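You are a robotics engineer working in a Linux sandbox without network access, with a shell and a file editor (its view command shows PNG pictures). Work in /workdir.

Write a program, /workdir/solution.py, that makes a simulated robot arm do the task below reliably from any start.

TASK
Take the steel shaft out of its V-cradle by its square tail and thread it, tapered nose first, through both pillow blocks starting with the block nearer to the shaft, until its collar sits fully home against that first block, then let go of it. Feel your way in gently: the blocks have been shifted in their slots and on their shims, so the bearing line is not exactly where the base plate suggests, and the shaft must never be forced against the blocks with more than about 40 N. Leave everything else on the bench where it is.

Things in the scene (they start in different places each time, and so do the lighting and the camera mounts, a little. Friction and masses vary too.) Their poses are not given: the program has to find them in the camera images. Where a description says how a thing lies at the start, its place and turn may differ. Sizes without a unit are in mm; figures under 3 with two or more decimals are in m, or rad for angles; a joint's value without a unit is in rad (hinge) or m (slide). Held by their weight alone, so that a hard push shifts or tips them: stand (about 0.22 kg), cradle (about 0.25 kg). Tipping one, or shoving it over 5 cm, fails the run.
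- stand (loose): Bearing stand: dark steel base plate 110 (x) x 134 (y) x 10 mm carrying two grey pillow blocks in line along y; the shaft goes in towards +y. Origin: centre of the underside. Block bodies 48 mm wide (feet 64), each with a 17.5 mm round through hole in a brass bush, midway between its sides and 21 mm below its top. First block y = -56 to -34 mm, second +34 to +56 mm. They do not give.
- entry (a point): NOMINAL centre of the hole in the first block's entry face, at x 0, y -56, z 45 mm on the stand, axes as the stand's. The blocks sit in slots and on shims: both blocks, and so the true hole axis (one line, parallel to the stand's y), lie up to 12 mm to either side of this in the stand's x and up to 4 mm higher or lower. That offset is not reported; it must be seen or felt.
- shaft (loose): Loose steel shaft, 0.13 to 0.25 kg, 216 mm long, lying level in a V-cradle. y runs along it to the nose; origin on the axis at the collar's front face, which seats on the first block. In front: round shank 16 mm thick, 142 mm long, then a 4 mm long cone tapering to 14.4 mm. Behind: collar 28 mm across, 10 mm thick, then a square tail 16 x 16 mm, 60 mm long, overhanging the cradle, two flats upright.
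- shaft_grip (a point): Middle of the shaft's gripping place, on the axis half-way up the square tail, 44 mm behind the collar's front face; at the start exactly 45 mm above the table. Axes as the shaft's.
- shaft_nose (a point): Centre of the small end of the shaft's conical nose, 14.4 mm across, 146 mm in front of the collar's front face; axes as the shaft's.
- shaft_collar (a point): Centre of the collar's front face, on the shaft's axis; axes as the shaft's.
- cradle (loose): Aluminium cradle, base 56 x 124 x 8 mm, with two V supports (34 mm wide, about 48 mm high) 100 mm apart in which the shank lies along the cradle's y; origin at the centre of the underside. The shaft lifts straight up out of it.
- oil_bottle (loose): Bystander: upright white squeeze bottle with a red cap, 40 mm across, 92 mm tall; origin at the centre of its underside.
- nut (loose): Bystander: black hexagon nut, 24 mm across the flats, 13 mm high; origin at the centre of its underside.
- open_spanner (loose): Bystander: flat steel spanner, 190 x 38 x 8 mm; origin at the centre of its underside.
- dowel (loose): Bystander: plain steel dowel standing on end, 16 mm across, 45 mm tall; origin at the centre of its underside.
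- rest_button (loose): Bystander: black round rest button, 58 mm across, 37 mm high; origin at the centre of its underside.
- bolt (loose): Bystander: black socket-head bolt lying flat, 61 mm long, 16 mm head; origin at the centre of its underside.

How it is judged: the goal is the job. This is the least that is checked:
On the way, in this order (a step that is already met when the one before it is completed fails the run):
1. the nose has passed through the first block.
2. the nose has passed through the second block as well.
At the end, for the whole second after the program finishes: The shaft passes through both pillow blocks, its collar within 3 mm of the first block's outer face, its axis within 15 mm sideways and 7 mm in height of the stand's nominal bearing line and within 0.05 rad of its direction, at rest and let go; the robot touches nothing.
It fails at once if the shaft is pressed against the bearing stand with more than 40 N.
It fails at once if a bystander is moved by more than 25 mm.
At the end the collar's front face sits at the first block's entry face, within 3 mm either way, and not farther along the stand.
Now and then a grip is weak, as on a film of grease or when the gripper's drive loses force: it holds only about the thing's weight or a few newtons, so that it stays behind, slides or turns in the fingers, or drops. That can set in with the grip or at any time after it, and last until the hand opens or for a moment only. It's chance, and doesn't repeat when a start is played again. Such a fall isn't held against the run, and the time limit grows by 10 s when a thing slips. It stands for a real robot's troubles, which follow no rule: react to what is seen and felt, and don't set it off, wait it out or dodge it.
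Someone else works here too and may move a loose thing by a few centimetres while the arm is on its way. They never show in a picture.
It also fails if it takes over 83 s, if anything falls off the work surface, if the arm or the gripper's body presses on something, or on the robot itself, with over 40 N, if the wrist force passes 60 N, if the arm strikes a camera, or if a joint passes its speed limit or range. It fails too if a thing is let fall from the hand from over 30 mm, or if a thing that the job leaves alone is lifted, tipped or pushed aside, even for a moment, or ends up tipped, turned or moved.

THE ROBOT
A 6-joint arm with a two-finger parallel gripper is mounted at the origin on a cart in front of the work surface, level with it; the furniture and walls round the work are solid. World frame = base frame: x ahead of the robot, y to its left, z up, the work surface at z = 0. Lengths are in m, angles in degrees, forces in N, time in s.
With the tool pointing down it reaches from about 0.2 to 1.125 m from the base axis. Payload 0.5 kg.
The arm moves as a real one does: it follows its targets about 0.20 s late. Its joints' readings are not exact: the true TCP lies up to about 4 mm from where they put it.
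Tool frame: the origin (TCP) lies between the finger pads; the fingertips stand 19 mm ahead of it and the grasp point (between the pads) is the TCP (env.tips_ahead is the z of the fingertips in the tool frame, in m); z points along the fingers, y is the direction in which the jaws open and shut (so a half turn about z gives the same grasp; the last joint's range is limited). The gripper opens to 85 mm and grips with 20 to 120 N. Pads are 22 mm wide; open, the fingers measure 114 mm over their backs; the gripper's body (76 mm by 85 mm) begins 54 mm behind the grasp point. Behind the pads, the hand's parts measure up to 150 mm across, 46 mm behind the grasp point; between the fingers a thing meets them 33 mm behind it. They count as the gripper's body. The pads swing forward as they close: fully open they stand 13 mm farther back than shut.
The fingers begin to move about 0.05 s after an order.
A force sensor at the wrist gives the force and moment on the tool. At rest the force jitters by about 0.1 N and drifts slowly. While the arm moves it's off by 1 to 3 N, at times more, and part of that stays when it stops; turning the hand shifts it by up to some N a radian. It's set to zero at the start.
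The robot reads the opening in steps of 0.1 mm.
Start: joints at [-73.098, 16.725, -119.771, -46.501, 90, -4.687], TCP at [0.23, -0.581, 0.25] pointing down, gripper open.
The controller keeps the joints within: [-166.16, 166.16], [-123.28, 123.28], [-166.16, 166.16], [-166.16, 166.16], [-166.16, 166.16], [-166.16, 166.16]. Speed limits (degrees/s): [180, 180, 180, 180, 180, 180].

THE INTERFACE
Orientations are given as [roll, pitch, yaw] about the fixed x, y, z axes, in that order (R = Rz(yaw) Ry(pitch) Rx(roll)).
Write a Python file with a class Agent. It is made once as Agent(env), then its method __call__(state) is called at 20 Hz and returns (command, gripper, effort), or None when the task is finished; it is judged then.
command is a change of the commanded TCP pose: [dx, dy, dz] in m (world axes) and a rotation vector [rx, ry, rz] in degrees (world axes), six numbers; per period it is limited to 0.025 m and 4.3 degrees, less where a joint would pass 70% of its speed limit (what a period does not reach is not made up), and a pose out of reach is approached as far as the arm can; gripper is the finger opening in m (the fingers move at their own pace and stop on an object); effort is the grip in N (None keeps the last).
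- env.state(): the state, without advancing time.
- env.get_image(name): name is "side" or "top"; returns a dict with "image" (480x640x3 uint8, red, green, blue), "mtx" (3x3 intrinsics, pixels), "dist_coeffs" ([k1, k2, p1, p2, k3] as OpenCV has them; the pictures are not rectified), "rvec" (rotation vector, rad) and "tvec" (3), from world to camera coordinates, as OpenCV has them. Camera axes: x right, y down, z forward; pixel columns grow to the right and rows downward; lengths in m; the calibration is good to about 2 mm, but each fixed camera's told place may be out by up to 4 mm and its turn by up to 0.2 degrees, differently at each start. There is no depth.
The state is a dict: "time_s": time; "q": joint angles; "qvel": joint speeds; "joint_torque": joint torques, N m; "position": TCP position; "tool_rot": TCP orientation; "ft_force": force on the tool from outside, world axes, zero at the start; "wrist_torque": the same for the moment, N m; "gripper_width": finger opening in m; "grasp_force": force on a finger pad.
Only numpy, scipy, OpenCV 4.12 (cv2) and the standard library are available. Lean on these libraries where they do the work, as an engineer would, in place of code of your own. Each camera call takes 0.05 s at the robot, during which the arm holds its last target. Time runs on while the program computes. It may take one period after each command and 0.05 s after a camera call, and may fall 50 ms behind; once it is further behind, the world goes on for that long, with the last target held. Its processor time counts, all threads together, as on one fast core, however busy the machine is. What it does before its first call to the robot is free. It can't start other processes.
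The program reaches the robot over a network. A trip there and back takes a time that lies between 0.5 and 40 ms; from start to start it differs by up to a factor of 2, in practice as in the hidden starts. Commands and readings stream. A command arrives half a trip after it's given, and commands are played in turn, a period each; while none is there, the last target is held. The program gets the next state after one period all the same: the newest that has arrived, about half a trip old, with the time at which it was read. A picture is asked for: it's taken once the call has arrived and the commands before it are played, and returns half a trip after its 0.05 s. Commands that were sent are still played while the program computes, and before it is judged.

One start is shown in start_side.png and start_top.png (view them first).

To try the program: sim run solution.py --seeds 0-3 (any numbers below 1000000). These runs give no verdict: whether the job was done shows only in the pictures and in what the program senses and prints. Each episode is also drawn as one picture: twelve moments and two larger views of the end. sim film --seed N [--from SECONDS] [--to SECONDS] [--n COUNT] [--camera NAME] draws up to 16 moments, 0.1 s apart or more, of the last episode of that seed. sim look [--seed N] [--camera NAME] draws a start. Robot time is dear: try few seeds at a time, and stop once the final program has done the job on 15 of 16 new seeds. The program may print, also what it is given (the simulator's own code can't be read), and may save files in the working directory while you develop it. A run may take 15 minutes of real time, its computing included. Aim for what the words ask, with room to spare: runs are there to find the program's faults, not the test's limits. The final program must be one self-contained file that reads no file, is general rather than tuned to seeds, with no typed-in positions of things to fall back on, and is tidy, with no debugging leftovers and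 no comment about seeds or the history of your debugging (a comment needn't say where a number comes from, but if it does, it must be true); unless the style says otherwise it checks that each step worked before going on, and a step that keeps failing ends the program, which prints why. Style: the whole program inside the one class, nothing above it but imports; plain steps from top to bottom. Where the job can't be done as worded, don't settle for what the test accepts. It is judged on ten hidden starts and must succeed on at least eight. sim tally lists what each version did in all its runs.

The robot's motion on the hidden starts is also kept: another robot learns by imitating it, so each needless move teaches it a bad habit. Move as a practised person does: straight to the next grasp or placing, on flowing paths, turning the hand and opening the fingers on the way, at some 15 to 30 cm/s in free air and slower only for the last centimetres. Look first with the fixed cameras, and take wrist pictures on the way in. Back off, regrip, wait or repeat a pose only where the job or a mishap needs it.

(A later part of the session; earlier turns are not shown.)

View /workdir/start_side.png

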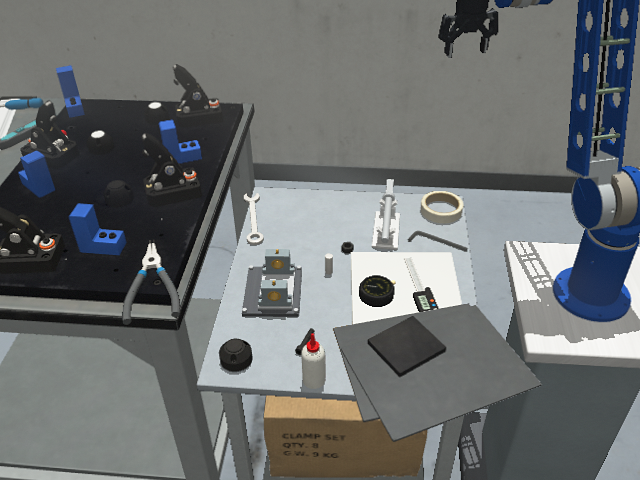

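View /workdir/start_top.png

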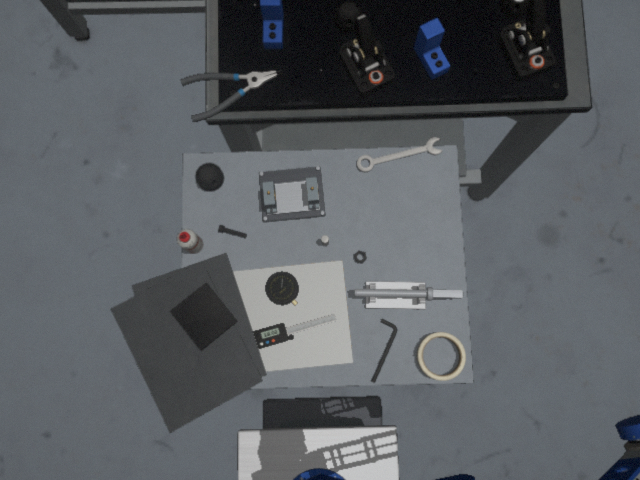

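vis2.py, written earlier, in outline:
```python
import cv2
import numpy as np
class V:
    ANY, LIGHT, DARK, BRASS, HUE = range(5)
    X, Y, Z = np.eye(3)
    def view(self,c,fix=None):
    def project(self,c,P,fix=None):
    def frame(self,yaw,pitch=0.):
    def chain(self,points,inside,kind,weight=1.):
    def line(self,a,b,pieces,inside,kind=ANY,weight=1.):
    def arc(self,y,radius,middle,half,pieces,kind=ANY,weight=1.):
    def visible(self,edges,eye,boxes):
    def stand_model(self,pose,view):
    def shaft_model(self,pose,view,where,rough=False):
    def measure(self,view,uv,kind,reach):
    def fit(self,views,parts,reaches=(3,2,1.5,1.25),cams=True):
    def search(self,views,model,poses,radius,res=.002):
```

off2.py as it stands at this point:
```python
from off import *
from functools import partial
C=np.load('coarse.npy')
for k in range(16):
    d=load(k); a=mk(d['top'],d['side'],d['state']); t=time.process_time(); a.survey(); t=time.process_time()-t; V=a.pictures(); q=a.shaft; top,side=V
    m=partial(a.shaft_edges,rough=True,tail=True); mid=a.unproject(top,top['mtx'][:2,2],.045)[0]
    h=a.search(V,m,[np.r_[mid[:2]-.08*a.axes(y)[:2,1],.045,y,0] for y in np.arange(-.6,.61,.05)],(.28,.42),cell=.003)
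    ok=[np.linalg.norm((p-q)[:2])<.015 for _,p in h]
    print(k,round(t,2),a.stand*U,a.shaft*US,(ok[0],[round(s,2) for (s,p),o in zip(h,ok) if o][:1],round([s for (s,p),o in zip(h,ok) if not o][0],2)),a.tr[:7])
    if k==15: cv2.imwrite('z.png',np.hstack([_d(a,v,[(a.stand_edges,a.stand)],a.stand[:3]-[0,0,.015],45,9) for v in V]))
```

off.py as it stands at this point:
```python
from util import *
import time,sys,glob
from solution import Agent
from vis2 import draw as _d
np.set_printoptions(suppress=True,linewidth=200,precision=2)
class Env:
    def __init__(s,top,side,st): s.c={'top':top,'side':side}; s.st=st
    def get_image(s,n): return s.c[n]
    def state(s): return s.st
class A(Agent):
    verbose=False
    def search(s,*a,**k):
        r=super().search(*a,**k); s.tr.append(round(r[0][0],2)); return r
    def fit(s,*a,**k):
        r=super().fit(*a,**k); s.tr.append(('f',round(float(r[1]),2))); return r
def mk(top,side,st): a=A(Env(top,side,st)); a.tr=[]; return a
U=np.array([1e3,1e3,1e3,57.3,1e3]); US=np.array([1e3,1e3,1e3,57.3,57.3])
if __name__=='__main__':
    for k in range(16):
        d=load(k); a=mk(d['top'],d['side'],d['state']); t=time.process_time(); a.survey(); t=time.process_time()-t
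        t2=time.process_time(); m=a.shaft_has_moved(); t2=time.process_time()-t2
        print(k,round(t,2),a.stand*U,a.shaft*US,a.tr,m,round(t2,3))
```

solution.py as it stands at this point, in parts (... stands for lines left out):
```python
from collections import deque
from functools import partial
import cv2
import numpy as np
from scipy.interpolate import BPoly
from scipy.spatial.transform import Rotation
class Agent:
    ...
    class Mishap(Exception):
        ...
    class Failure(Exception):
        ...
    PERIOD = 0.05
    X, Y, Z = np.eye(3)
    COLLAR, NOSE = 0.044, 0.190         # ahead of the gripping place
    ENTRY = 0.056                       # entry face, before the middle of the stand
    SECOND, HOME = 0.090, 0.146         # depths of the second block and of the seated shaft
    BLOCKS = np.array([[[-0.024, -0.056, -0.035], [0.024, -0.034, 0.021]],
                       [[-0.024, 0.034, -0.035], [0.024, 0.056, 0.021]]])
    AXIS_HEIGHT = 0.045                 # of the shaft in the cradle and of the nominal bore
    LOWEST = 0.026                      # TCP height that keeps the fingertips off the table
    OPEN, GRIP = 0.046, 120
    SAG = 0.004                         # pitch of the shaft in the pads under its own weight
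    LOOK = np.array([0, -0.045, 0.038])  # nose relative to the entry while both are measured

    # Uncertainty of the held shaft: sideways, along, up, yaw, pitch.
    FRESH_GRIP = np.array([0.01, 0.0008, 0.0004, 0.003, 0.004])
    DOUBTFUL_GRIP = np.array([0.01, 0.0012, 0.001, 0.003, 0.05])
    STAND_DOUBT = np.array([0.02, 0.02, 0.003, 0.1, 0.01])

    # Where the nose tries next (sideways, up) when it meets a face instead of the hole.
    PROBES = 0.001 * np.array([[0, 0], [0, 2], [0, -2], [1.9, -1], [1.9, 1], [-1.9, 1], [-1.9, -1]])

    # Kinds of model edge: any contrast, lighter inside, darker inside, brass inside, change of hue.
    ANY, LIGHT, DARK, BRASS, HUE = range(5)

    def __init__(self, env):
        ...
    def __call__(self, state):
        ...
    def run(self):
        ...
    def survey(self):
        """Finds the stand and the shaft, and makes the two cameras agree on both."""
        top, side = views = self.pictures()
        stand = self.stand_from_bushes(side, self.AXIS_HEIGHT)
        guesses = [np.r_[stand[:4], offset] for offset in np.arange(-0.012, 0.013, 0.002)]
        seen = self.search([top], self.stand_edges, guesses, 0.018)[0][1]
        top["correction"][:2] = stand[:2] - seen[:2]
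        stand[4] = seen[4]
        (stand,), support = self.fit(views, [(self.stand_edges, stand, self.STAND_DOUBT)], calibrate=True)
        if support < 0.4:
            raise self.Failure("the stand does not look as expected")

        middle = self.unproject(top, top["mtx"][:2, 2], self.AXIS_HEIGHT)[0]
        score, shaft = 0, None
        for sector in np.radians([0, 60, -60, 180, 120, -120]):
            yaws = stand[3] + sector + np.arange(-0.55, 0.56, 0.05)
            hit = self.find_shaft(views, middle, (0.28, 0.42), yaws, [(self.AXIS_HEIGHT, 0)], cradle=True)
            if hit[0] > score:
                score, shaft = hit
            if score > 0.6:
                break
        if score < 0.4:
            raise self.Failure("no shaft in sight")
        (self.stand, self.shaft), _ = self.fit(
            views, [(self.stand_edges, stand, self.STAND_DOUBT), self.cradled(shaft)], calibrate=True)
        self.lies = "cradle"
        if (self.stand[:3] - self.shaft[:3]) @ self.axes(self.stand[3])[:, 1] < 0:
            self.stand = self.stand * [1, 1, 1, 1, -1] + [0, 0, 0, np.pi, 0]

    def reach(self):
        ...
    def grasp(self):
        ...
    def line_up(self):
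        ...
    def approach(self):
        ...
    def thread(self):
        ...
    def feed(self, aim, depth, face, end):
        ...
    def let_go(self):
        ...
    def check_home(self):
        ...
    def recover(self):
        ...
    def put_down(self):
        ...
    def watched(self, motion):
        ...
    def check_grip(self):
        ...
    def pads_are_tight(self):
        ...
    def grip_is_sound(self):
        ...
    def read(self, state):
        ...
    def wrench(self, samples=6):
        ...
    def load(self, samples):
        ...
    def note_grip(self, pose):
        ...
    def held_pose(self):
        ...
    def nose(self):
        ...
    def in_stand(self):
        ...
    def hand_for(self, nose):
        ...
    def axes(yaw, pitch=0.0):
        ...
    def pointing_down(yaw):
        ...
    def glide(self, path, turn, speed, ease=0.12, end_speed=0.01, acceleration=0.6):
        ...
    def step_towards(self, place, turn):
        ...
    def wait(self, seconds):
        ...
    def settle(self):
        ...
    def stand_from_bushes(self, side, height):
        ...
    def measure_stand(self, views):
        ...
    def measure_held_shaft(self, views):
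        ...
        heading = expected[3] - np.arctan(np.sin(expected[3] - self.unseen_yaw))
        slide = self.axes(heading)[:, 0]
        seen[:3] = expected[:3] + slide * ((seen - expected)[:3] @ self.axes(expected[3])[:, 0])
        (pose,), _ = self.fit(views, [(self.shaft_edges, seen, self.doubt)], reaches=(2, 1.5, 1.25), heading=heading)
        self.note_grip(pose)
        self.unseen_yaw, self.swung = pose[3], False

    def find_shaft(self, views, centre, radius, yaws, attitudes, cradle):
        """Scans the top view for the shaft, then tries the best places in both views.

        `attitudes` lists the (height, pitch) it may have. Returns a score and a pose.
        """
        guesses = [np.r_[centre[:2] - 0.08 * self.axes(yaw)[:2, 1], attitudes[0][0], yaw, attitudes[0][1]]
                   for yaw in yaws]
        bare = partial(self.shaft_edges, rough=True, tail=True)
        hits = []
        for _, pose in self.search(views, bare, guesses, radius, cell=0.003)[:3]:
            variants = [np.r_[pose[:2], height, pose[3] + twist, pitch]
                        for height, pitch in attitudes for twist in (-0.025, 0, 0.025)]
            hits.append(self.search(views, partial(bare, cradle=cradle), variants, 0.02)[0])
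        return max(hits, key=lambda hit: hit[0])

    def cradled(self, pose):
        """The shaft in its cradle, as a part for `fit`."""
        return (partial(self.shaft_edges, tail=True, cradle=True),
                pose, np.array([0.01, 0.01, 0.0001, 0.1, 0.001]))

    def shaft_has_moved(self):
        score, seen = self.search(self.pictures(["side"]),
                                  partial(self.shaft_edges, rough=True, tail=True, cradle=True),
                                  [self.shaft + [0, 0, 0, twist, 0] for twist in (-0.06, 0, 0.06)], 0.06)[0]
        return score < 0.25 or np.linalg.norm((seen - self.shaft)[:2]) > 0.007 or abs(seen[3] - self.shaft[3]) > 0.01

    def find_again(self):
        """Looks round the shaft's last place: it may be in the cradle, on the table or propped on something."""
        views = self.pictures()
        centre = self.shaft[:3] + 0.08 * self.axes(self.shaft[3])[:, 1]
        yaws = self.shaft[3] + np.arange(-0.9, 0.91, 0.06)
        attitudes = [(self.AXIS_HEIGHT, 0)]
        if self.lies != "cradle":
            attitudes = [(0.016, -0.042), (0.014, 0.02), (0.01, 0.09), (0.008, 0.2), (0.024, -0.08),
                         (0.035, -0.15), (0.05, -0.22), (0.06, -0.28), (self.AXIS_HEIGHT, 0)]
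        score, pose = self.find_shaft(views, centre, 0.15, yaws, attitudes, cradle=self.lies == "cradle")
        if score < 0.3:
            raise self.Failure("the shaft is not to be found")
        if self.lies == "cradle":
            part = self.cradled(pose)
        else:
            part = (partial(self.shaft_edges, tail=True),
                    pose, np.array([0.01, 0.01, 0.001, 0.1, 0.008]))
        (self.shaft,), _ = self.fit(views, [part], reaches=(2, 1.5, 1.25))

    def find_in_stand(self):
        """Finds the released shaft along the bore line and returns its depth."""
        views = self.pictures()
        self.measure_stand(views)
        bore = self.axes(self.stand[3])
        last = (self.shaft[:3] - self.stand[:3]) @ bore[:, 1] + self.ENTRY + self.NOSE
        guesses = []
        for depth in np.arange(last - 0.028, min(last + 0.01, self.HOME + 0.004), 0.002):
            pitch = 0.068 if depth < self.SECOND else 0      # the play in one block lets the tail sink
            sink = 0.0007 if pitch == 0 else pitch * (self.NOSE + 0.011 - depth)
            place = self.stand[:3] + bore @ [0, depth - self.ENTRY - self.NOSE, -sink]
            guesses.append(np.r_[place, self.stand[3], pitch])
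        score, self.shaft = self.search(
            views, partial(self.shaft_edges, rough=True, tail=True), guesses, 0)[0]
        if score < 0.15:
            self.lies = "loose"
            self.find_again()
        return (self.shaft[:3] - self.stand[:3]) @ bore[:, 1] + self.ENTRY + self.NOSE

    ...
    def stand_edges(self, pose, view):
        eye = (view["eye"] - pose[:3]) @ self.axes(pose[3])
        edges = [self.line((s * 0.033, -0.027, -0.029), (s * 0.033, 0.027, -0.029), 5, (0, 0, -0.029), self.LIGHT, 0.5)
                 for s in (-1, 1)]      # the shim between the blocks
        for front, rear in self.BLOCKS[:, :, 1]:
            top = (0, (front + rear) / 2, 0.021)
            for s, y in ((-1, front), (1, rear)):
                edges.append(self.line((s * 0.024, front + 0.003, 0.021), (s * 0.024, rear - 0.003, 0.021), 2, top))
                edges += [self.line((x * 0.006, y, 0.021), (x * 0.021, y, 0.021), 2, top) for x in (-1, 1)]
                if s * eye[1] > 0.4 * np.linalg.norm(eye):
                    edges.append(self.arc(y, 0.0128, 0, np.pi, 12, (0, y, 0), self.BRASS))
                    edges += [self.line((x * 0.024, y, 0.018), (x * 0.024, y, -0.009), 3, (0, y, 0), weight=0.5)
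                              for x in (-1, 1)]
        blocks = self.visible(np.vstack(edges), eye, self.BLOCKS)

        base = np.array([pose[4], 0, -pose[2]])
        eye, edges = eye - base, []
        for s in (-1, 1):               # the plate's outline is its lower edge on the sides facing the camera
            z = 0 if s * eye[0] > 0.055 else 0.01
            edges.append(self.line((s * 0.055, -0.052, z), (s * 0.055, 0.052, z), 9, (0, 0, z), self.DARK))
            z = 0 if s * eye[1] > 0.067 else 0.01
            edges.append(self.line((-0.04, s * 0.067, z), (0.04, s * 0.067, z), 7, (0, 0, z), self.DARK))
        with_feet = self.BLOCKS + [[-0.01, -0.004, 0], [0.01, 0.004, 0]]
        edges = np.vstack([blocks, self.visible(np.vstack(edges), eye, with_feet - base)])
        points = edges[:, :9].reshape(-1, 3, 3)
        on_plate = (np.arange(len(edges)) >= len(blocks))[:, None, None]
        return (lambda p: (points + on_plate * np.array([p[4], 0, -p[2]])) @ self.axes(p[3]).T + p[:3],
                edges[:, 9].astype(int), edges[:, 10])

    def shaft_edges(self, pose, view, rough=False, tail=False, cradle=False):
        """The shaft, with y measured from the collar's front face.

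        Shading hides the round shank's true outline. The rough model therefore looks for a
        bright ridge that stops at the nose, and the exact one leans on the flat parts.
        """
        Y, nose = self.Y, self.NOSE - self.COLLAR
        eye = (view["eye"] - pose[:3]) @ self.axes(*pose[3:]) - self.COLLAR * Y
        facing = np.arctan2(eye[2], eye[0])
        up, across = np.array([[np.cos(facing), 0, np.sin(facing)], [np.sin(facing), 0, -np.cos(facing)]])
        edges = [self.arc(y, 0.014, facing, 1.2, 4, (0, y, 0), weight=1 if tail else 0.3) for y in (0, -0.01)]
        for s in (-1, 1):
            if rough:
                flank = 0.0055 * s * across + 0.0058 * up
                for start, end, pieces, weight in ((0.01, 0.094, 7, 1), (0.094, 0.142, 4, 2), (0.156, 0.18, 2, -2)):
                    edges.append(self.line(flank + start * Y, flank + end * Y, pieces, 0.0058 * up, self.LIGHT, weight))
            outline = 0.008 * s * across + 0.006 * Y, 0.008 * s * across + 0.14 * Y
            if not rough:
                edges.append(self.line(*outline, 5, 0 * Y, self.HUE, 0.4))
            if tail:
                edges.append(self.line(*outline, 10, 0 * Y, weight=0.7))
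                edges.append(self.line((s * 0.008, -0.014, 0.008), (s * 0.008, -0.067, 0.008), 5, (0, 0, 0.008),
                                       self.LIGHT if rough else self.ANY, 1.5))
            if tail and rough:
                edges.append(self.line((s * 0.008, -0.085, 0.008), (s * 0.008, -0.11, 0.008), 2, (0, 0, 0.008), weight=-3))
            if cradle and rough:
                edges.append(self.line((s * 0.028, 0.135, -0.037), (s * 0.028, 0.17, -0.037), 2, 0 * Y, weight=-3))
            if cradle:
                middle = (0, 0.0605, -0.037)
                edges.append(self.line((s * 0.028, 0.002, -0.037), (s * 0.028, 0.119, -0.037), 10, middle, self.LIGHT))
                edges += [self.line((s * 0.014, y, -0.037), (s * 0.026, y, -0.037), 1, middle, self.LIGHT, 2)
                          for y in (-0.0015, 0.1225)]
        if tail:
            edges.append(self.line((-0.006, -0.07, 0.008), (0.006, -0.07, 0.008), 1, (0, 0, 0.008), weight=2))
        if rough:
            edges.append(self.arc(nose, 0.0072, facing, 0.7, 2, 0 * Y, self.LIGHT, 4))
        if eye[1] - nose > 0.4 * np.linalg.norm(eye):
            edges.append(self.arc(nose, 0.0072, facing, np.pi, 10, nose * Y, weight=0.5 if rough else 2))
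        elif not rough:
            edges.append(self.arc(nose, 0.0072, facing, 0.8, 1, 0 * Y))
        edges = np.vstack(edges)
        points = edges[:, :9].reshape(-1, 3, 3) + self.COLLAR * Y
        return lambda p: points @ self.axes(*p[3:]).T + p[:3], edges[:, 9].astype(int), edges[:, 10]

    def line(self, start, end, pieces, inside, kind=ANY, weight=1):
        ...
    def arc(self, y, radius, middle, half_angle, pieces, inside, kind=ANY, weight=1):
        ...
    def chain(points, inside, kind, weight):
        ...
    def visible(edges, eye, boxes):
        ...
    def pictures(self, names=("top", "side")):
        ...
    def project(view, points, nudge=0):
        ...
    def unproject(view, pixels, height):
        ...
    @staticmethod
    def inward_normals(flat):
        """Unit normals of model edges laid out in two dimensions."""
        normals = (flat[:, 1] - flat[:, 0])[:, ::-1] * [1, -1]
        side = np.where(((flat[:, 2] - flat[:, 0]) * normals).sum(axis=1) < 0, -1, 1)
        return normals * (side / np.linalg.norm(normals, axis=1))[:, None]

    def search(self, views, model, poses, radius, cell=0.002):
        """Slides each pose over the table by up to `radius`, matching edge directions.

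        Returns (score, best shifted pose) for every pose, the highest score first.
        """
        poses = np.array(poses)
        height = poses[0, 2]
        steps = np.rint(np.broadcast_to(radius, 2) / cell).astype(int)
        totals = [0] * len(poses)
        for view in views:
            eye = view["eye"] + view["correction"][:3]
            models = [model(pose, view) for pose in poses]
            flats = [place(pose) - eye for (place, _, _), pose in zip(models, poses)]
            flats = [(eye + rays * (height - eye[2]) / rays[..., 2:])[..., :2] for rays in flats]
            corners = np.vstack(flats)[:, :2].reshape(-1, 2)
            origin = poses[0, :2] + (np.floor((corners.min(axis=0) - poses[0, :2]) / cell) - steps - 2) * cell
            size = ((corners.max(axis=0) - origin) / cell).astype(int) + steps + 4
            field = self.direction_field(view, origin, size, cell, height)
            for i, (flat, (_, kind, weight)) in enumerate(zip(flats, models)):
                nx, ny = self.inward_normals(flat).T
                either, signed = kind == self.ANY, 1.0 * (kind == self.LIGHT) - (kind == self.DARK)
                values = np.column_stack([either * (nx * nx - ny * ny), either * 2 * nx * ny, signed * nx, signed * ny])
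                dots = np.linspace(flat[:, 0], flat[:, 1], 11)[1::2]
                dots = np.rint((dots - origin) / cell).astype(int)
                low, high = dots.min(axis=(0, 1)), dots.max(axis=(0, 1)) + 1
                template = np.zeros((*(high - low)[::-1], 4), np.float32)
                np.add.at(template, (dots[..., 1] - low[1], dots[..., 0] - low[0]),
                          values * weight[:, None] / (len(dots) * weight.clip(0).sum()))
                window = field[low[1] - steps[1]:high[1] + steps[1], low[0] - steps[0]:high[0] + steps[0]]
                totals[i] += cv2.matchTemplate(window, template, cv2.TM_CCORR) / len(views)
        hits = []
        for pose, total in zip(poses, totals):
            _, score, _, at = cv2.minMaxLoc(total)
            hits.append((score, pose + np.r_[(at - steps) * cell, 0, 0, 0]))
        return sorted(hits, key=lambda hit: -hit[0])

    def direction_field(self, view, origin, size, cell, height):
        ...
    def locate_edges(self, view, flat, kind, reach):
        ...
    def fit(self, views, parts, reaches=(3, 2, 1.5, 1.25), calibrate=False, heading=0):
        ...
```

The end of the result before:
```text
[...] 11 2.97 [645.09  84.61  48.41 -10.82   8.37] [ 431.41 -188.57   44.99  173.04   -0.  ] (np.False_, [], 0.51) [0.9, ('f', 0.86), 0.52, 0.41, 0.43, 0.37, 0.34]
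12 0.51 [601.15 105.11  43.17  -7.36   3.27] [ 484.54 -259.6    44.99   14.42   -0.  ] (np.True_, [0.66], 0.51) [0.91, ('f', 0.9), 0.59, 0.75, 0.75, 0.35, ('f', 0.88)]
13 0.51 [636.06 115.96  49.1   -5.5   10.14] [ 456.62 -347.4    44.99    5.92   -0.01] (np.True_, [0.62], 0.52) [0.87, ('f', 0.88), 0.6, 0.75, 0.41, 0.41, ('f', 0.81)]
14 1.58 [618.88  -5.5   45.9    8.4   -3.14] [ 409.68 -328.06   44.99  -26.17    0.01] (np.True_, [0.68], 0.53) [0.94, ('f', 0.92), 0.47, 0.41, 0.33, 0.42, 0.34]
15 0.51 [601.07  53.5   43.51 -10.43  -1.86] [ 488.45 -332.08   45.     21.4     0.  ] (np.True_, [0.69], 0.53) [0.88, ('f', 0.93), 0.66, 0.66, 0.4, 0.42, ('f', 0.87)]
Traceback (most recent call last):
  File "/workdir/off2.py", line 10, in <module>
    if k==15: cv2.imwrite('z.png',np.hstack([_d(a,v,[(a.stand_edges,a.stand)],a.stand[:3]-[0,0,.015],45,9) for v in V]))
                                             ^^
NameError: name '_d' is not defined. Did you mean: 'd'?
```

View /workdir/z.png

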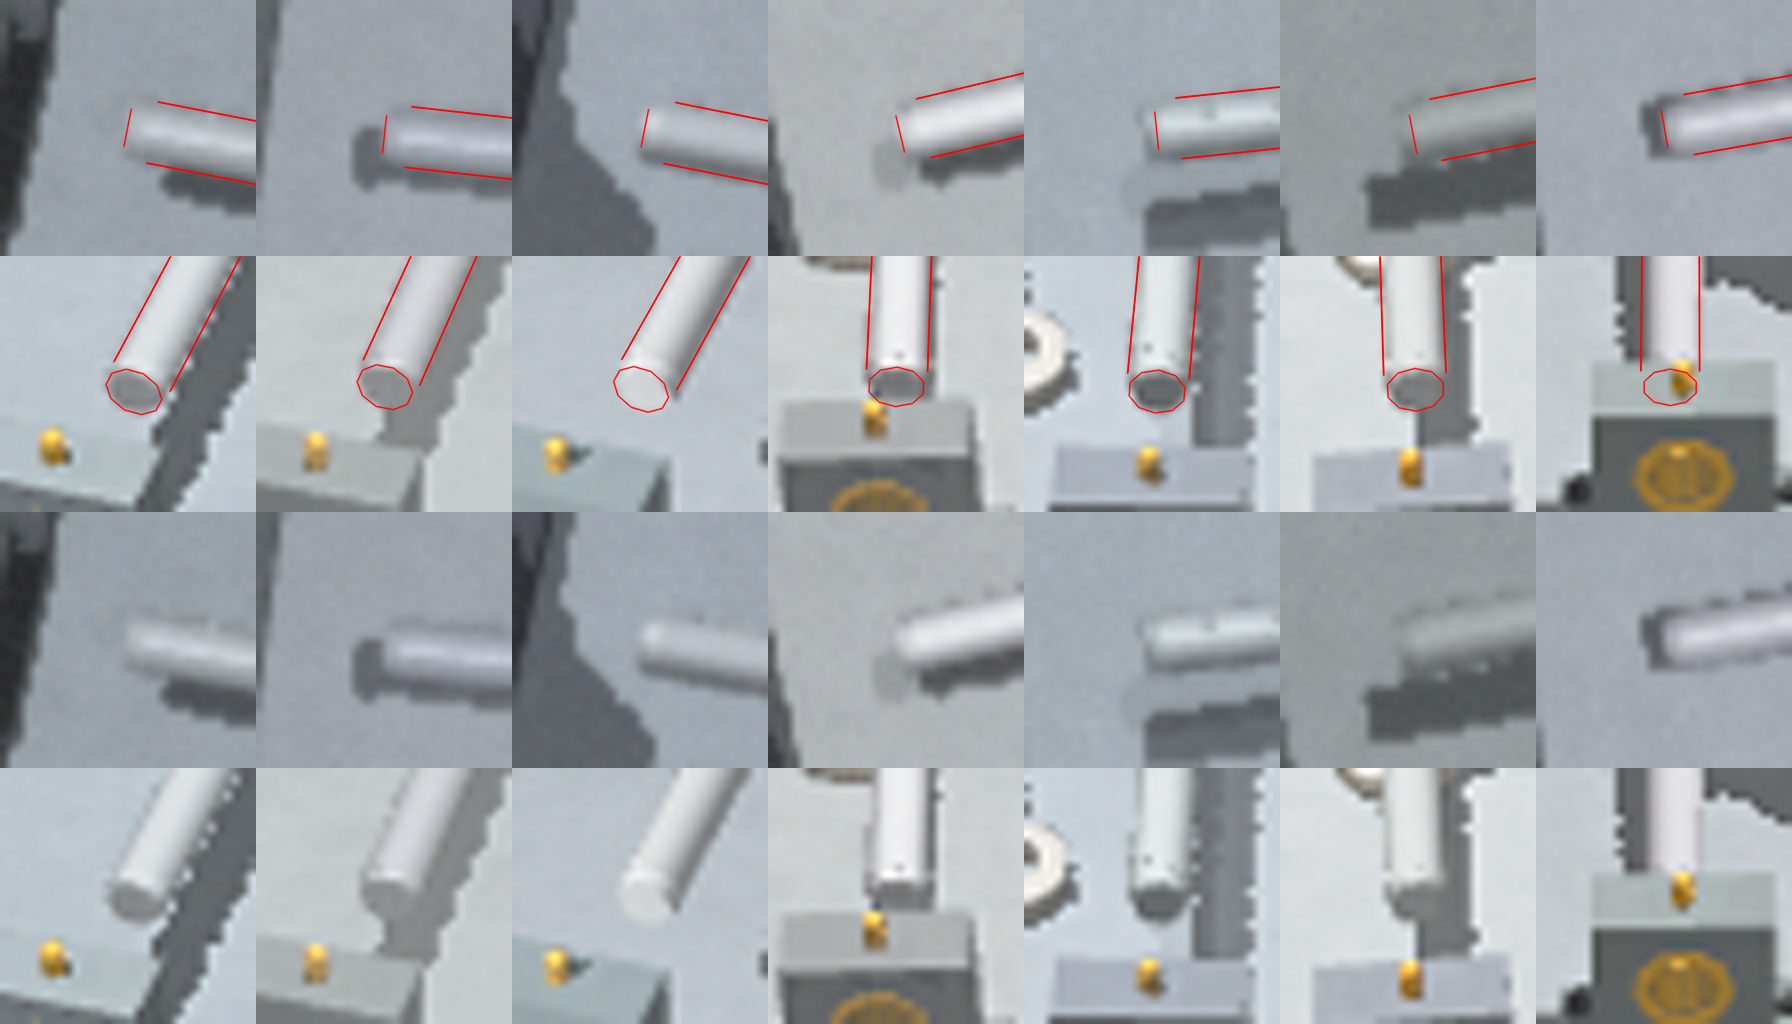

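```bash
cd /workdir; python3 - <<'E'
s=open('solution.py').read()
a=s.index("    def find_shaft("); b=s.index("    def cradled")
s=s[:a]+'''    def find_shaft(self, views, centre, radius, yaws, cradle):
        """Scans for the shaft's middle round `centre`, then looks closer at the best places.

        Returns a score and a pose.
        """
        attitudes = self.IN_CRADLE if cradle else self.FALLEN
        bare = partial(self.shaft_edges, rough=True, tail=True)
        guesses = [np.r_[centre[:2] - 0.08 * self.axes(yaw)[:2, 1], attitudes[0][0], yaw, attitudes[0][1]]
                   for yaw in yaws]
        places, hits = [], []
        for _, pose in self.search(views if cradle else views[:1], bare, guesses, radius, cell=0.003, peaks=4):
            if any(np.linalg.norm((pose - other) * [1, 1, 0, 0.2, 0]) < 0.022 for other in places):
                continue
            places.append(pose)
            variants = [np.r_[pose[:2], height, pose[3] + twist, pitch]
                        for height, pitch in attitudes for twist in (-0.025, 0, 0.025)]
            score, pose = self.search(views, partial(bare, cradle=cradle), variants, 0.02)[0]
            if not cradle:              # what looked like this at the start is something else
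                score -= 0.5 * max(self.search(self.first_views, bare, [pose], 0.004)[0][0], 0)
            hits.append((score, pose))
            if score > self.CLEAR_MATCH or len(hits) == 12:
                break
        return max(hits, key=lambda hit: hit[0])

'''+s[b:]
s=s.replace("yaws, [(self.AXIS_HEIGHT, 0)], cradle=True)","yaws, cradle=True)").replace("if score > 0.6:","if score > self.CLEAR_MATCH:")
s=s.replace("top, side = views = self.pictures()","top, side = views = self.first_views = self.pictures()")
s=s.replace('''    # Where the nose tries''','''    # How a shaft that is not held may lie: (height of the gripping place, pitch).
    IN_CRADLE = [(AXIS_HEIGHT, 0)]
    FALLEN = [(0.016, -0.042), (0.013, 0.02), (0.01, 0.09), (0.009, 0.2), (0.024, -0.08),
              (0.035, -0.14), (0.048, -0.2), (0.06, -0.27)]
    CLEAR_MATCH = 0.6

    # Where the nose tries''')
a=s.index("    def find_again("); b=s.index("    def find_in_stand")
s=s[:a]+'''    def find_again(self):
        """Looks for the shaft in the cradle, and failing that round the place where it was lost."""
        views = self.pictures()
        bare = partial(self.shaft_edges, tail=True)
        hits = []
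        for last, cradle in ((self.cradle, True), (self.shaft, False)):
            centre = last[:3] + 0.08 * self.axes(last[3])[:, 1]
            yaws = last[3] + np.arange(-1, 1.01, 0.05) * (0.6 if cradle else 1)
            hits.append(self.find_shaft(views, centre, 0.08 if cradle else 0.16, yaws, cradle))
            if hits[0][0] > self.CLEAR_MATCH - 0.05:
                break
        cradle = len(hits) == 1 or hits[0][0] > max(hits[1][0] + 0.1, 0.45)
        score, pose = hits[0 if cradle else 1]
        if score < 0.25:
            raise self.Failure("the shaft is not to be found")
        pose = self.search(views, partial(bare, rough=True), [pose], 0.016)[0][1]
        doubt = self.CRADLED if cradle else np.array([0.01, 0.01, 0.001, 0.1, 0.008])
        (self.shaft,), _ = self.fit(views, [(bare, pose, doubt)], reaches=(2, 1.5, 1.25))
        self.lies = "cradle" if cradle else "loose"
        if cradle:
            self.cradle = self.shaft

'''+s[b:]
a=s.index("    def cradled("); b=s.index("    def shaft_has_moved")
s=s[:a]+s[b:]
s=s.replace('''        (self.stand, self.shaft), _ = self.fit(
            views, [(self.stand_edges, stand, self.STAND_DOUBT), self.cradled(shaft)], calibrate=True)
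        self.lies = "cradle"
''','''        parts = [(self.stand_edges, stand, self.STAND_DOUBT),
                 (partial(self.shaft_edges, tail=True, cradle=True), shaft, self.CRADLED)]
        (self.stand, self.shaft), _ = self.fit(views, parts, calibrate=True)
        self.lies, self.cradle = "cradle", self.shaft
''')
s=s.replace("    STAND_DOUBT =","    CRADLED = np.array([0.01, 0.01, 0.0001, 0.1, 0.001])\n    STAND_DOUBT =")
s=s.replace("def search(self, views, model, poses, radius, cell=0.002):","def search(self, views, model, poses, radius, cell=0.002, peaks=1):")
s=s.replace("Returns (score, best shifted pose) for every pose, the highest score first.","Returns (score, shifted pose) for the best `peaks` places of every pose, the highest first.")
s=s.replace('''            _, score, _, at = cv2.minMaxLoc(total)
            hits.append((score, pose + np.r_[(at - steps) * cell, 0, 0, 0]))
''','''            for _ in range(peaks):
                _, score, _, at = cv2.minMaxLoc(total)
                hits.append((score, pose + np.r_[(at - steps) * cell, 0, 0, 0]))
                cv2.circle(total, at, round(0.04 / cell), -1, cv2.FILLED)
''')
open('solution.py','w').write(s)
E
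sed -i 's/from vis2 import draw as _d/from vis2 import draw/' off.py
cat > off2.py <<'E'
from off import *
for k in range(16):
    d=load(k); a=mk(d['top'],d['side'],d['state']); t=time.process_time(); a.survey(); t=time.process_time()-t; V=a.pictures(); q=a.shaft
    tr=a.tr; a.tr=[]; a.find_again()
    print(k,round(t,2),a.stand*U,q*US,tr[:17],a.lies,(a.shaft-q)*US)
    if k==15: cv2.imwrite('z.png',np.hstack([draw(a,v,[(a.stand_edges,a.stand)],a.stand[:3]-[0,0,.015],45,9) for v in V]))
E
OMP_NUM_THREADS=1 python3 off2.py
```

View /workdir/z.png

```text
0 0.55 [656.95  97.02  47.82 -11.12  -7.57] [ 454.61 -272.75   44.98   -9.87   -0.  ] [0.83, ('f', 0.78), 0.53, 0.7, ('f', 0.77)] cradle [-0.11 -0.54  0.01 -0.05  0.01]
1 0.54 [647.56  96.34  45.59  10.19   4.25] [ 433.49 -316.12   45.      4.12    0.01] [0.9, ('f', 0.91), 0.64, 0.75, ('f', 0.77)] cradle [-0.01  0.27 -0.01  0.03 -0.  ]
2 0.54 [632.92  88.1   44.62   1.89   9.45] [ 471.09 -293.3    44.99   15.1    -0.  ] [0.94, ('f', 0.92), 0.51, 0.7, ('f', 0.86)] cradle [-0.04  0.35  0.01  0.02  0.  ]
3 0.55 [663.23  39.91  46.28  -9.35  -2.43] [ 518.68 -288.71   44.98   -5.35   -0.  ] [0.92, ('f', 0.91), 0.57, 0.7, ('f', 0.76)] cradle [-0.01 -0.1   0.01 -0.07 -0.  ]
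4 0.53 [613.97   2.3   44.31  -4.9   10.49] [ 443.81 -294.38   44.99    0.95   -0.  ] [0.92, ('f', 0.93), 0.75, 0.75, ('f', 0.83)] cradle [-0.02 -0.04  0.01 -0.05  0.01]
5 0.53 [647.84  15.63  43.86  -9.66  -3.04] [ 389.82 -318.04   44.99  -15.16   -0.01] [0.93, ('f', 0.89), 0.59, 0.72, ('f', 0.83)] cradle [0.06 0.07 0.   0.06 0.01]
6 0.54 [651.81   9.89  46.29  -2.88 -11.96] [ 415.56 -321.87   44.98   -7.37   -0.02] [0.91, ('f', 0.91), 0.64, 0.72, ('f', 0.81)] cradle [ 0.    0.26  0.01 -0.08  0.02]
7 0.52 [604.16  63.51  48.38  -6.27   4.79] [ 466.22 -349.46   44.99    5.75   -0.01] [0.91, ('f', 0.91), 0.62, 0.73, ('f', 0.82)] cradle [ 0.04  0.13  0.02 -0.    0.02]
8 0.53 [661.34  65.77  44.08   6.53  -9.11] [ 390.09 -294.38   44.99  -15.62   -0.01] [0.93, ('f', 0.92), 0.65, 0.79, ('f', 0.81)] cradle [-0.02 -0.14  0.02 -0.18  0.01]
9 0.58 [635.21  45.5   48.11   6.43  -5.47] [ 403.49 -273.08   44.98  -17.74   -0.01] [0.93, ('f', 0.92), 0.52, 0.45, 0.39, 0.41, 0.66, ('f', 0.83)] cradle [-0.08 -0.2   0.01  0.02  0.01]
10 0.52 [618.32  72.39  43.08  -8.02  -0.5 ] [ 460.41 -324.57   45.     -1.74    0.01] [0.87, ('f', 0.89), 0.58, 0.73, ('f', 0.79)] cradle [ 0.06  0.04 -0.    0.02  0.  ]
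11 0.63 [645.07  83.69  48.52 -10.82   8.41] [ 410.81 -353.03   44.99   -7.59    0.  ] [0.9, ('f', 0.86), 0.52, 0.41, 0.39, 0.33, 0.33, 0.41, 0.63, ('f', 0.78)] cradle [0.45 1.3  0.02 0.12 0.01]
12 0.52 [601.28 105.07  43.16  -7.36   3.28] [ 484.67 -259.63   44.99   14.42   -0.  ] [0.91, ('f', 0.9), 0.59, 0.75, ('f', 0.88)] cradle [ 0.04  0.05 -0.    0.1   0.01]
13 0.52 [636.06 115.96  49.1   -5.5   10.14] [ 456.62 -347.4    44.99    5.92   -0.01] [0.87, ('f', 0.88), 0.6, 0.75, ('f', 0.81)] cradle [-0.01  0.56  0.02  0.01  0.01]
14 1.94 [618.88  -5.5   45.9    8.4   -3.14] [ 409.68 -328.06   44.99  -26.17    0.01] [0.94, ('f', 0.92), 0.47, 0.41, 0.33, 0.33, 0.38, 0.34, 0.29, 0.29, 0.3, 0.57, 0.35, 0.24, 0.26, 0.34, 0.23] cradle [-0.18 -0.04  0.    0.1  -0.01]
15 0.53 [601.07  53.5   43.51 -10.43  -1.86] [ 488.45 -332.08   45.     21.4     0.  ] [0.88, ('f', 0.93), 0.66, 0.66, ('f', 0.87)] cradle [-0.19  0.55  0.   -0.01 -0.  ]
```

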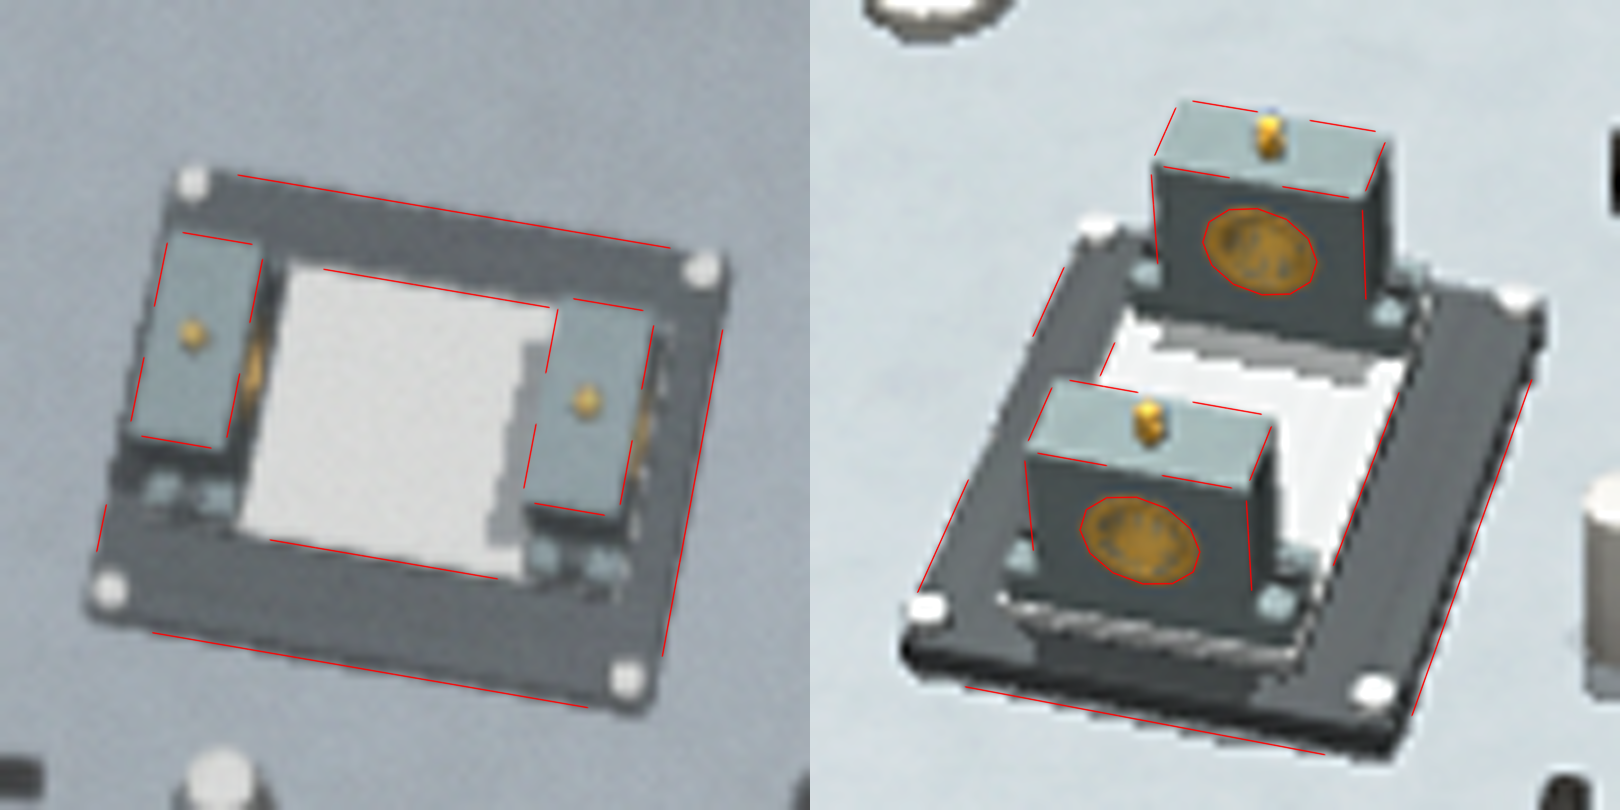

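```bash
cd /workdir; cat > off3.py <<'E'
from off import *
from functools import partial
import collections
R=collections.defaultdict(list); S=collections.defaultdict(list)
for k in range(16):
    d=load(k); a=mk(d['top'],d['side'],d['state']); a.survey(); V=a.pictures(); p=a.stand; q=a.shaft; F=a.axes(p[3]); base=p[:3]+F@[p[4],0,-p[2]]
    for vi,v in enumerate(V):
        for sx in (-1,1):
            for sy in (-1,1):
                c=np.array([sx*.048,sy*.060,.014]); uv=a.project(v,base+F@c)
                best=[]
                an=np.linspace(0,2*np.pi,9); ring=np.c_[np.cos(an),np.sin(an),0*an]*.0045
                E=a.chain(c+ring,c,a.LIGHT,1); W=E[:,:9].reshape(-1,3,3)@F.T+base; fl=a.project(v,W)
                n,o,w=a.locate_edges(v,fl,E[:,9].astype(int),1.5)
                J=np.array([((a.project(v,W+F@e*1e-3)-fl)[:,:2].mean(1)*n).sum(1) for e in np.eye(3)[:2]]+[np.ones(8)]).T
                if w.mean()>.7: R[vi,sx,sy].append(np.linalg.lstsq(J*w[:,None],o*w,rcond=None)[0])
    E=a.line((-.04,.067,.01),(.04,.067,.01),7,(0,0,.01),a.LIGHT); fl=a.project(V[1],E[:,:9].reshape(-1,3,3)@F.T+base); n,o,w=a.locate_edges(V[1],fl,E[:,9].astype(int),1.5); print(k,'crease',o,w)
    mid=a.unproject(V[0],V[0]['mtx'][:2,2],.045)[0]
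    for nm,m in (('bare',partial(a.shaft_edges,rough=True,tail=True)),('topcr',lambda p,v:a.shaft_edges(p,v,True,True,v is V[0]))):
        h=a.search(V,m,[np.r_[mid[:2]-.08*a.axes(y)[:2,1],.045,y,0] for y in np.arange(-.55,.56,.05)],(.28,.42),cell=.003,peaks=4)
        ok=[np.linalg.norm((p-q)[:2])<.02 for _,p in h]; S[nm].append([s for (s,p),o in zip(h,ok) if o][0]-[s for (s,p),o in zip(h,ok) if not o][0] if any(ok) else -1)
for g in sorted(R): print(g,len(R[g]),np.median(R[g],0),np.std(R[g],0))
for g in S: print(g,np.array(S[g]))
E
OMP_NUM_THREADS=1 python3 off3.py
```

```text
0 crease [-0.6  -0.65 -0.74 -0.7  -0.64 -0.69 -0.75] [0.92 0.93 0.92 0.91 0.91 0.92 0.9 ]
1 crease [ 0.27 -0.13 -0.81 -0.21  0.07  0.14  0.38] [0.83 0.61 0.42 0.58 0.72 0.95 0.95]
2 crease [-0.39 -0.31 -0.46 -0.3  -0.53 -0.29 -0.46] [0.95 0.93 0.95 0.94 0.94 0.95 0.93]
3 crease [-0.91 -0.97 -0.95 -0.97 -0.96 -0.88 -1.01] [0.94 0.94 0.93 0.92 0.93 0.9  0.92]
4 crease [-0.22 -0.5  -0.27 -0.6  -0.33 -0.31 -0.25] [0.96 0.96 0.97 0.95 0.97 0.95 0.97]
5 crease [-0.36 -0.41 -0.42 -0.38 -0.47 -0.45 -0.45] [0.94 0.93 0.93 0.92 0.92 0.93 0.92]
6 crease [-0.36 -0.5  -0.33 -0.34 -0.47 -0.32 -0.29] [0.92 0.94 0.94 0.92 0.93 0.94 0.92]
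7 crease [-0.17 -0.21 -0.23 -0.24 -0.25 -0.26 -0.29] [0.95 0.96 0.96 0.96 0.96 0.96 0.96]
8 crease [-0.79 -0.71 -0.6  -0.47 -0.35 -0.39 -1.38] [0.86 0.91 0.91 0.89 0.84 0.72 0.85]
9 crease [-0.09 -0.17 -0.26 -0.38 -0.5  -0.59 -0.67] [0.91 0.92 0.94 0.94 0.94 0.92 0.9 ]
10 crease [ 0.41 -0.15 -0.42 -0.45 -0.34 -0.62  0.05] [0.53 0.7  0.65 0.46 0.62 0.43 0.79]
11 crease [-0.86 -0.94 -0.86 -1.03 -1.06 -1.4  -0.92] [0.88 0.84 0.87 0.87 0.91 0.38 0.48]
12 crease [-0.25 -0.22 -0.29 -0.26 -0.27 -0.3  -0.26] [0.97 0.97 0.96 0.96 0.96 0.96 0.96]
13 crease [-0.16 -0.23 -0.21 -0.23 -0.23 -0.2  -0.23] [0.96 0.95 0.95 0.96 0.96 0.95 0.95]
14 crease [0.02 0.07 0.09 0.01 0.01 0.04 0.07] [0.95 0.94 0.94 0.94 0.93 0.93 0.92]
15 crease [ 0.27  0.15 -0.06 -0.08 -0.06  0.05  0.25] [0.96 0.91 0.79 0.79 0.79 0.89 0.95]
(0, -1, -1) 16 [-1.22 -0.89  0.13] [0.24 0.16 0.07]
(0, -1, 1) 16 [-1.06  1.07  0.22] [0.29 0.17 0.06]
(0, 1, -1) 16 [ 1.51 -0.97  0.29] [0.29 0.23 0.09]
(0, 1, 1) 15 [1.57 0.9  0.33] [0.34 0.24 0.09]
(1, -1, -1) 16 [-1.08 -0.87  0.36] [0.61 0.92 0.2 ]
(1, -1, 1) 15 [-1.28  0.72  0.05] [0.29 0.78 0.08]
(1, 1, -1) 14 [ 1.63 -1.36  0.28] [0.33 0.97 0.26]
(1, 1, 1) 16 [1.71 0.95 0.2 ] [0.36 0.9  0.08]
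bare [ 0.05  0.08  0.12  0.06  0.09  0.03  0.16  0.12  0.1   0.04  0.07 -0.03  0.16  0.11  0.14  0.15]
topcr [0.11 0.12 0.1  0.13 0.14 0.05 0.16 0.17 0.19 0.1  0.16 0.04 0.21 0.14 0.25 0.16]
```

```bash
cd /workdir; python3 - <<'E'
s=open('solution.py').read()
a=s.index("        for s in (-1, 1):               # the plate's outline"); b=s.index("        with_feet =")
s=s[:a]+'''        for s in (-1, 1):
            # On the sides facing the camera the outline is the lower edge, which shadows can blur.
            z, weight = (0, 0.4) if s * eye[0] > 0.055 else (0.01, 1)
            edges.append(self.line((s * 0.055, -0.052, z), (s * 0.055, 0.052, z), 9, (0, 0, z), self.DARK, weight))
            z, weight = (0, 0.4) if s * eye[1] > 0.067 else (0.01, 1)
            edges.append(self.line((-0.04, s * 0.067, z), (0.04, s * 0.067, z), 7, (0, 0, z), self.DARK, weight))
            for screw in np.array([[s * 0.0493, y, 0.0135] for y in (-0.061, 0.061)]):
                rim = 0.0045 * np.exp(1j * np.linspace(0, 2 * np.pi, 7))
                edges.append(self.chain(screw + np.c_[rim.real, rim.imag, np.zeros(7)], screw, self.LIGHT, 1.5))
'''+s[b:]
s=s.replace('''        places, hits = [], []
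        for _, pose in self.search(views if cradle else views[:1], bare, guesses, radius, cell=0.003, peaks=4):
''','''        # Only the top view keeps its look wherever the cradle stands and however high the shaft lies.
        scan = self.search(views if cradle else views[:1],
                           lambda pose, view: bare(pose, view, cradle=cradle and view is views[0]),
                           guesses, radius, cell=0.003, peaks=4)
        places, hits = [], []
        for _, pose in scan:
''')
s=s.replace("yaws = stand[3] + sector + np.arange","yaws = sector + np.arange")
open('solution.py','w').write(s)
E
OMP_NUM_THREADS=1 python3 off2.py
cat > off4.py <<'E'
from off import *
from scipy.spatial.transform import Rotation as Rot
cases=pickle.load(open('cases.pkl','rb')); last=None
for c in cases:
    if c['f']!=last:
        log,pics,notes=pickle.load(open(c['f'],'rb')); last=c['f']
        a=mk(*c['start'],pics[0][2]); a.survey(); st0=a.stand.copy()
        a.env=Env(*pics[1][1],pics[1][2]); a.tr=[]; mv=a.shaft_has_moved(); print('moved',mv,a.tr,st0*U)
    a.stand=st0; a.read(notes['grasp']); a.note_grip(a.shaft-[0,0,0,0,a.SAG]); a.in_hand[:,1]=0; a.unseen_yaw=a.held_pose()[3]; a.doubt=a.FRESH_GRIP; a.swung=False
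    a.env=Env(*c['c'],c['st']); a.tr=[]; t=time.process_time(); V=a.pictures(); a.measure_stand(V); k=a.nose(); a.measure_held_shaft(V); t=time.process_time()-t
    ref=(c['kin'] if c['truth'] is None else c['truth'])+[0,56,0]
    print(c['f'][5:11],c['tag'],round(t,2),'kin',k*1e3-ref,'vis',a.nose()*1e3-ref,a.doubt is a.FRESH_GRIP,a.tr,(a.stand-st0)*U)
E
OMP_NUM_THREADS=1 python3 off4.py
```

```text
0 0.51 [656.77  97.16  47.96 -11.06  -7.56] [ 454.5  -272.81   44.98   -9.87   -0.  ] [0.83, ('f', 0.82), 0.58, 0.69, ('f', 0.78)] cradle [-0.08 -0.44  0.01 -0.03  0.01]
1 0.51 [648.14  94.42  43.75  10.21   4.06] [ 433.66 -317.43   44.99    4.16    0.  ] [0.83, ('f', 0.87), 0.57, 0.7, ('f', 0.76)] cradle [-0.02  0.3   0.    0.04 -0.  ]
2 0.52 [633.1   87.46  44.08   1.88   9.42] [ 471.25 -293.79   44.99   15.14   -0.01] [0.87, ('f', 0.91), 0.55, 0.69, ('f', 0.85)] cradle [-0.01  0.28  0.01  0.03  0.  ]
3 0.52 [662.85  40.14  46.63  -9.38  -2.42] [ 518.41 -288.71   44.98   -5.34   -0.  ] [0.87, ('f', 0.89), 0.56, 0.69, ('f', 0.77)] cradle [-0.02 -0.11  0.01 -0.06 -0.  ]
4 0.52 [613.83   2.15  44.13  -4.95  10.44] [ 443.66 -294.53   44.98    0.95   -0.  ] [0.85, ('f', 0.92), 0.57, 0.73, ('f', 0.83)] cradle [-0.02 -0.07  0.02 -0.05  0.01]
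5 0.53 [647.99  15.24  43.79  -9.71  -3.07] [ 389.88 -318.59   44.99  -15.16   -0.01] [0.85, ('f', 0.89), 0.48, 0.7, ('f', 0.85)] cradle [0.08 0.06 0.   0.07 0.01]
6 0.52 [652.01   9.57  46.2   -2.84 -11.82] [ 415.71 -322.32   44.98   -7.35   -0.02] [0.89, ('f', 0.91), 0.59, 0.73, ('f', 0.81)] cradle [ 0.05  0.26  0.01 -0.08  0.02]
7 0.55 [603.97  63.09  48.01  -6.27   4.7 ] [ 466.02 -349.87   44.99    5.77   -0.01] [0.86, ('f', 0.88), 0.63, 0.74, ('f', 0.8)] cradle [0.04 0.12 0.02 0.   0.02]
8 0.53 [661.66  65.83  44.17   6.51  -8.94] [ 390.36 -294.33   44.99  -15.64   -0.01] [0.9, ('f', 0.92), 0.63, 0.79, ('f', 0.82)] cradle [-0.02 -0.15  0.01 -0.18  0.01]
9 0.53 [635.63  44.82  47.88   6.44  -5.2 ] [ 403.73 -273.8    44.98  -17.71   -0.01] [0.88, ('f', 0.89), 0.56, 0.65, ('f', 0.84)] cradle [-0.1  -0.21  0.01 -0.01  0.01]
10 0.54 [618.28  70.87  41.78  -8.08  -0.89] [ 460.11 -325.61   44.99   -1.75    0.  ] [0.84, ('f', 0.87), 0.59, 0.66, ('f', 0.78)] cradle [ 0.04 -0.    0.   -0.01  0.  ]
11 0.52 [644.58  84.12  48.62 -10.88   8.45] [ 410.45 -352.59   44.99   -7.58    0.  ] [0.86, ('f', 0.84), 0.48, 0.63, ('f', 0.77)] cradle [0.3  0.57 0.01 0.1  0.01]
12 0.53 [601.18 104.68  42.71  -7.35   3.23] [ 484.52 -259.85   44.98   14.43   -0.01] [0.88, ('f', 0.91), 0.69, 0.74, ('f', 0.88)] cradle [0.05 0.03 0.   0.1  0.01]
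13 0.52 [635.78 115.59  48.49  -5.58  10.04] [ 456.31 -347.55   44.99    5.93   -0.01] [0.85, ('f', 0.88), 0.6, 0.75, ('f', 0.8)] cradle [-0.02  0.63  0.02 -0.02  0.02]
14 0.53 [618.94  -6.37  45.19   8.41  -3.38] [ 409.58 -328.65   44.98  -26.17    0.  ] [0.9, ('f', 0.92), 0.67, 0.71, ('f', 0.81)] cradle [-0.18 -0.03  0.01  0.06 -0.  ]
15 0.53 [600.79  51.36  41.44 -10.45  -2.41] [ 487.88 -333.18   44.99   21.36   -0.  ] [0.86, ('f', 0.91), 0.59, 0.76, ('f', 0.82)] cradle [-0.12  0.33 -0.    0.01 -0.  ]
moved False [0.73] [656.79  97.06  47.97 -11.06  -7.6 ]
e_1622 pre 0.07 kin [0.95 0.16 0.43] vis [0.09 0.03 0.27] True [('f', 0.83), 0.87, ('f', 0.82)] [-0.57  0.08 -0.05 -0.03  0.05]
moved False [0.69] [618.23  71.03  41.84  -8.07  -0.87]
t_2615 pre 0.07 kin [1.14 0.11 0.35] vis [ 0.31  0.27 -0.1 ] True [('f', 0.87), 0.8, ('f', 0.55)] [ 0.12  0.01  0.01  0.04 -0.03]
t_2615 preb 0.07 kin [1.12 0.12 0.36] vis [ 0.4   0.34 -0.12] True [('f', 0.86), 0.8, ('f', 0.59)] [ 0.12 -0.01  0.    0.05 -0.  ]
t_2615 pre2 0.07 kin [1.13 0.14 0.38] vis [0.11 0.29 0.1 ] True [('f', 0.87), 0.78, ('f', 0.55)] [ 0.13 -0.03 -0.02  0.05 -0.01]
t_2615 pre3 0.07 kin [0.88 0.11 0.38] vis [-0.48  0.46 -0.03] True [('f', 0.87), 0.8, ('f', 0.52)] [ 0.42 -0.03 -0.02  0.02 -0.01]
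moved False [0.56] [644.53  84.09  48.61 -10.88   8.4 ]
t_2625 pre 0.07 kin [ 1.12 -1.42  0.56] vis [ 2.05 -0.83  0.13] True [('f', 0.85), 0.74, ('f', 0.66)] [ 0.39 -0.08 -0.01  0.02  0.02]
t_2625 preb 0.07 kin [ 1.15 -1.43  0.55] vis [ 1.96 -0.95  0.17] True [('f', 0.85), 0.74, ('f', 0.69)] [ 0.38 -0.07 -0.01  0.01  0.02]
t_2625 pre2 0.07 kin [ 1.08 -1.42  0.56] vis [ 2.99 -0.48 -3.27] False [('f', 0.85), 0.77, ('f', 0.62)] [ 0.43 -0.08 -0.02  0.01 -0.01]
t_2625 pre3 0.09 kin [ 0.5  -1.42  0.55] vis [ 1.2  -0.78  0.17] True [('f', 0.86), ('f', 0.86), 0.73, ('f', 0.68)] [ 1.   -0.19 -0.01  0.02 -0.02]
moved False [0.82] [661.64  65.83  44.11   6.53  -8.94]
t_2646 pre 0.07 kin [ 0.19 -0.07 -0.86] vis [ -1.1    0.38 -14.97] False [('f', 0.92), 0.87, ('f', 0.65)] [-0.16 -0.02 -0.   -0.03 -0.02]
t_2646 preb 0.07 kin [ 0.23 -0.07 -0.86] vis [ -1.11   0.27 -15.03] False [('f', 0.92), 0.86, ('f', 0.62)] [-0.17 -0.03 -0.01 -0.04 -0.02]
t_2646 pre2 0.07 kin [ 0.25 -0.07 -0.86] vis [ -1.12   0.16 -14.26] False [('f', 0.92), 0.83, ('f', 0.5)] [-0.19 -0.02 -0.01 -0.06 -0.05]
moved False [0.63] [635.58  44.87  47.87   6.43  -5.18]
t_2653 pre 0.07 kin [-1.41  0.38  0.05] vis [ 0.75 -0.4  -0.05] True [('f', 0.88), 0.87, ('f', 0.77)] [-0.41 -0.04 -0.    0.06 -0.01]
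t_2653 preb 0.07 kin [-1.37  0.38  0.05] vis [ 0.88 -0.37  0.02] True [('f', 0.88), 0.87, ('f', 0.78)] [-0.43 -0.04 -0.    0.05  0.01]
t_2653 pre2 0.07 kin [-1.39  0.39  0.04] vis [ 0.55 -0.32 -0.06] True [('f', 0.88), 0.89, ('f', 0.69)] [-0.45 -0.05  0.    0.08 -0.03]
t_2653 pre3 0.07 kin [-1.35  0.38  0.04] vis [ 0.42 -0.21  0.11] True [('f', 0.88), 0.89, ('f', 0.83)] [-0.5  -0.04  0.    0.08 -0.04]
moved False [0.79] [648.22  94.47  43.79  10.21   4.05]
t_2984 pre 0.07 kin [1.42 0.31 0.73] vis [0.17 1.04 0.15] True [('f', 0.89), 0.69, ('f', 0.59)] [ 0.05  0.   -0.03  0.    0.02]
t_2984 preb 0.07 kin [1.41 0.31 0.74] vis [-0.04  1.09  0.16] True [('f', 0.88), 0.7, ('f', 0.62)] [ 0.05  0.01 -0.03  0.01  0.01]
t_2984 pre2 0.07 kin [1.41 0.31 0.73] vis [-0.26  0.84 -0.51] False [('f', 0.89), 0.74, ('f', 0.62)] [ 0.06  0.   -0.03  0.01  0.02]
t_2984 pre3 0.07 kin [1.22 0.3  0.74] vis [-0.02  0.84 -0.94] False [('f', 0.89), 0.7, ('f', 0.62)] [ 0.21  0.05 -0.04  0.02  0.01]
moved False [0.55] [618.92  -6.43  45.19   8.42  -3.38]
t_3283 pre 0.09 kin [1.29 0.27 0.08] vis [  2.98  -2.15 -26.44] False [('f', 0.92), ('f', 0.92), 0.71, ('f', 0.65)] [-1.15 -0.17 -0.04 -0.    0.07]
t_3283 preb 0.09 kin [1.32 0.25 0.07] vis [  2.95  -2.12 -25.84] False [('f', 0.92), ('f', 0.92), 0.71, ('f', 0.64)] [-1.15 -0.15 -0.03 -0.02  0.06]
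t_3283 pre2 0.09 kin [1.35 0.28 0.08] vis [  2.72  -1.83 -25.02] False [('f', 0.92), ('f', 0.92), 0.7, ('f', 0.62)] [-1.26 -0.19 -0.05  0.03  0.  ]
```

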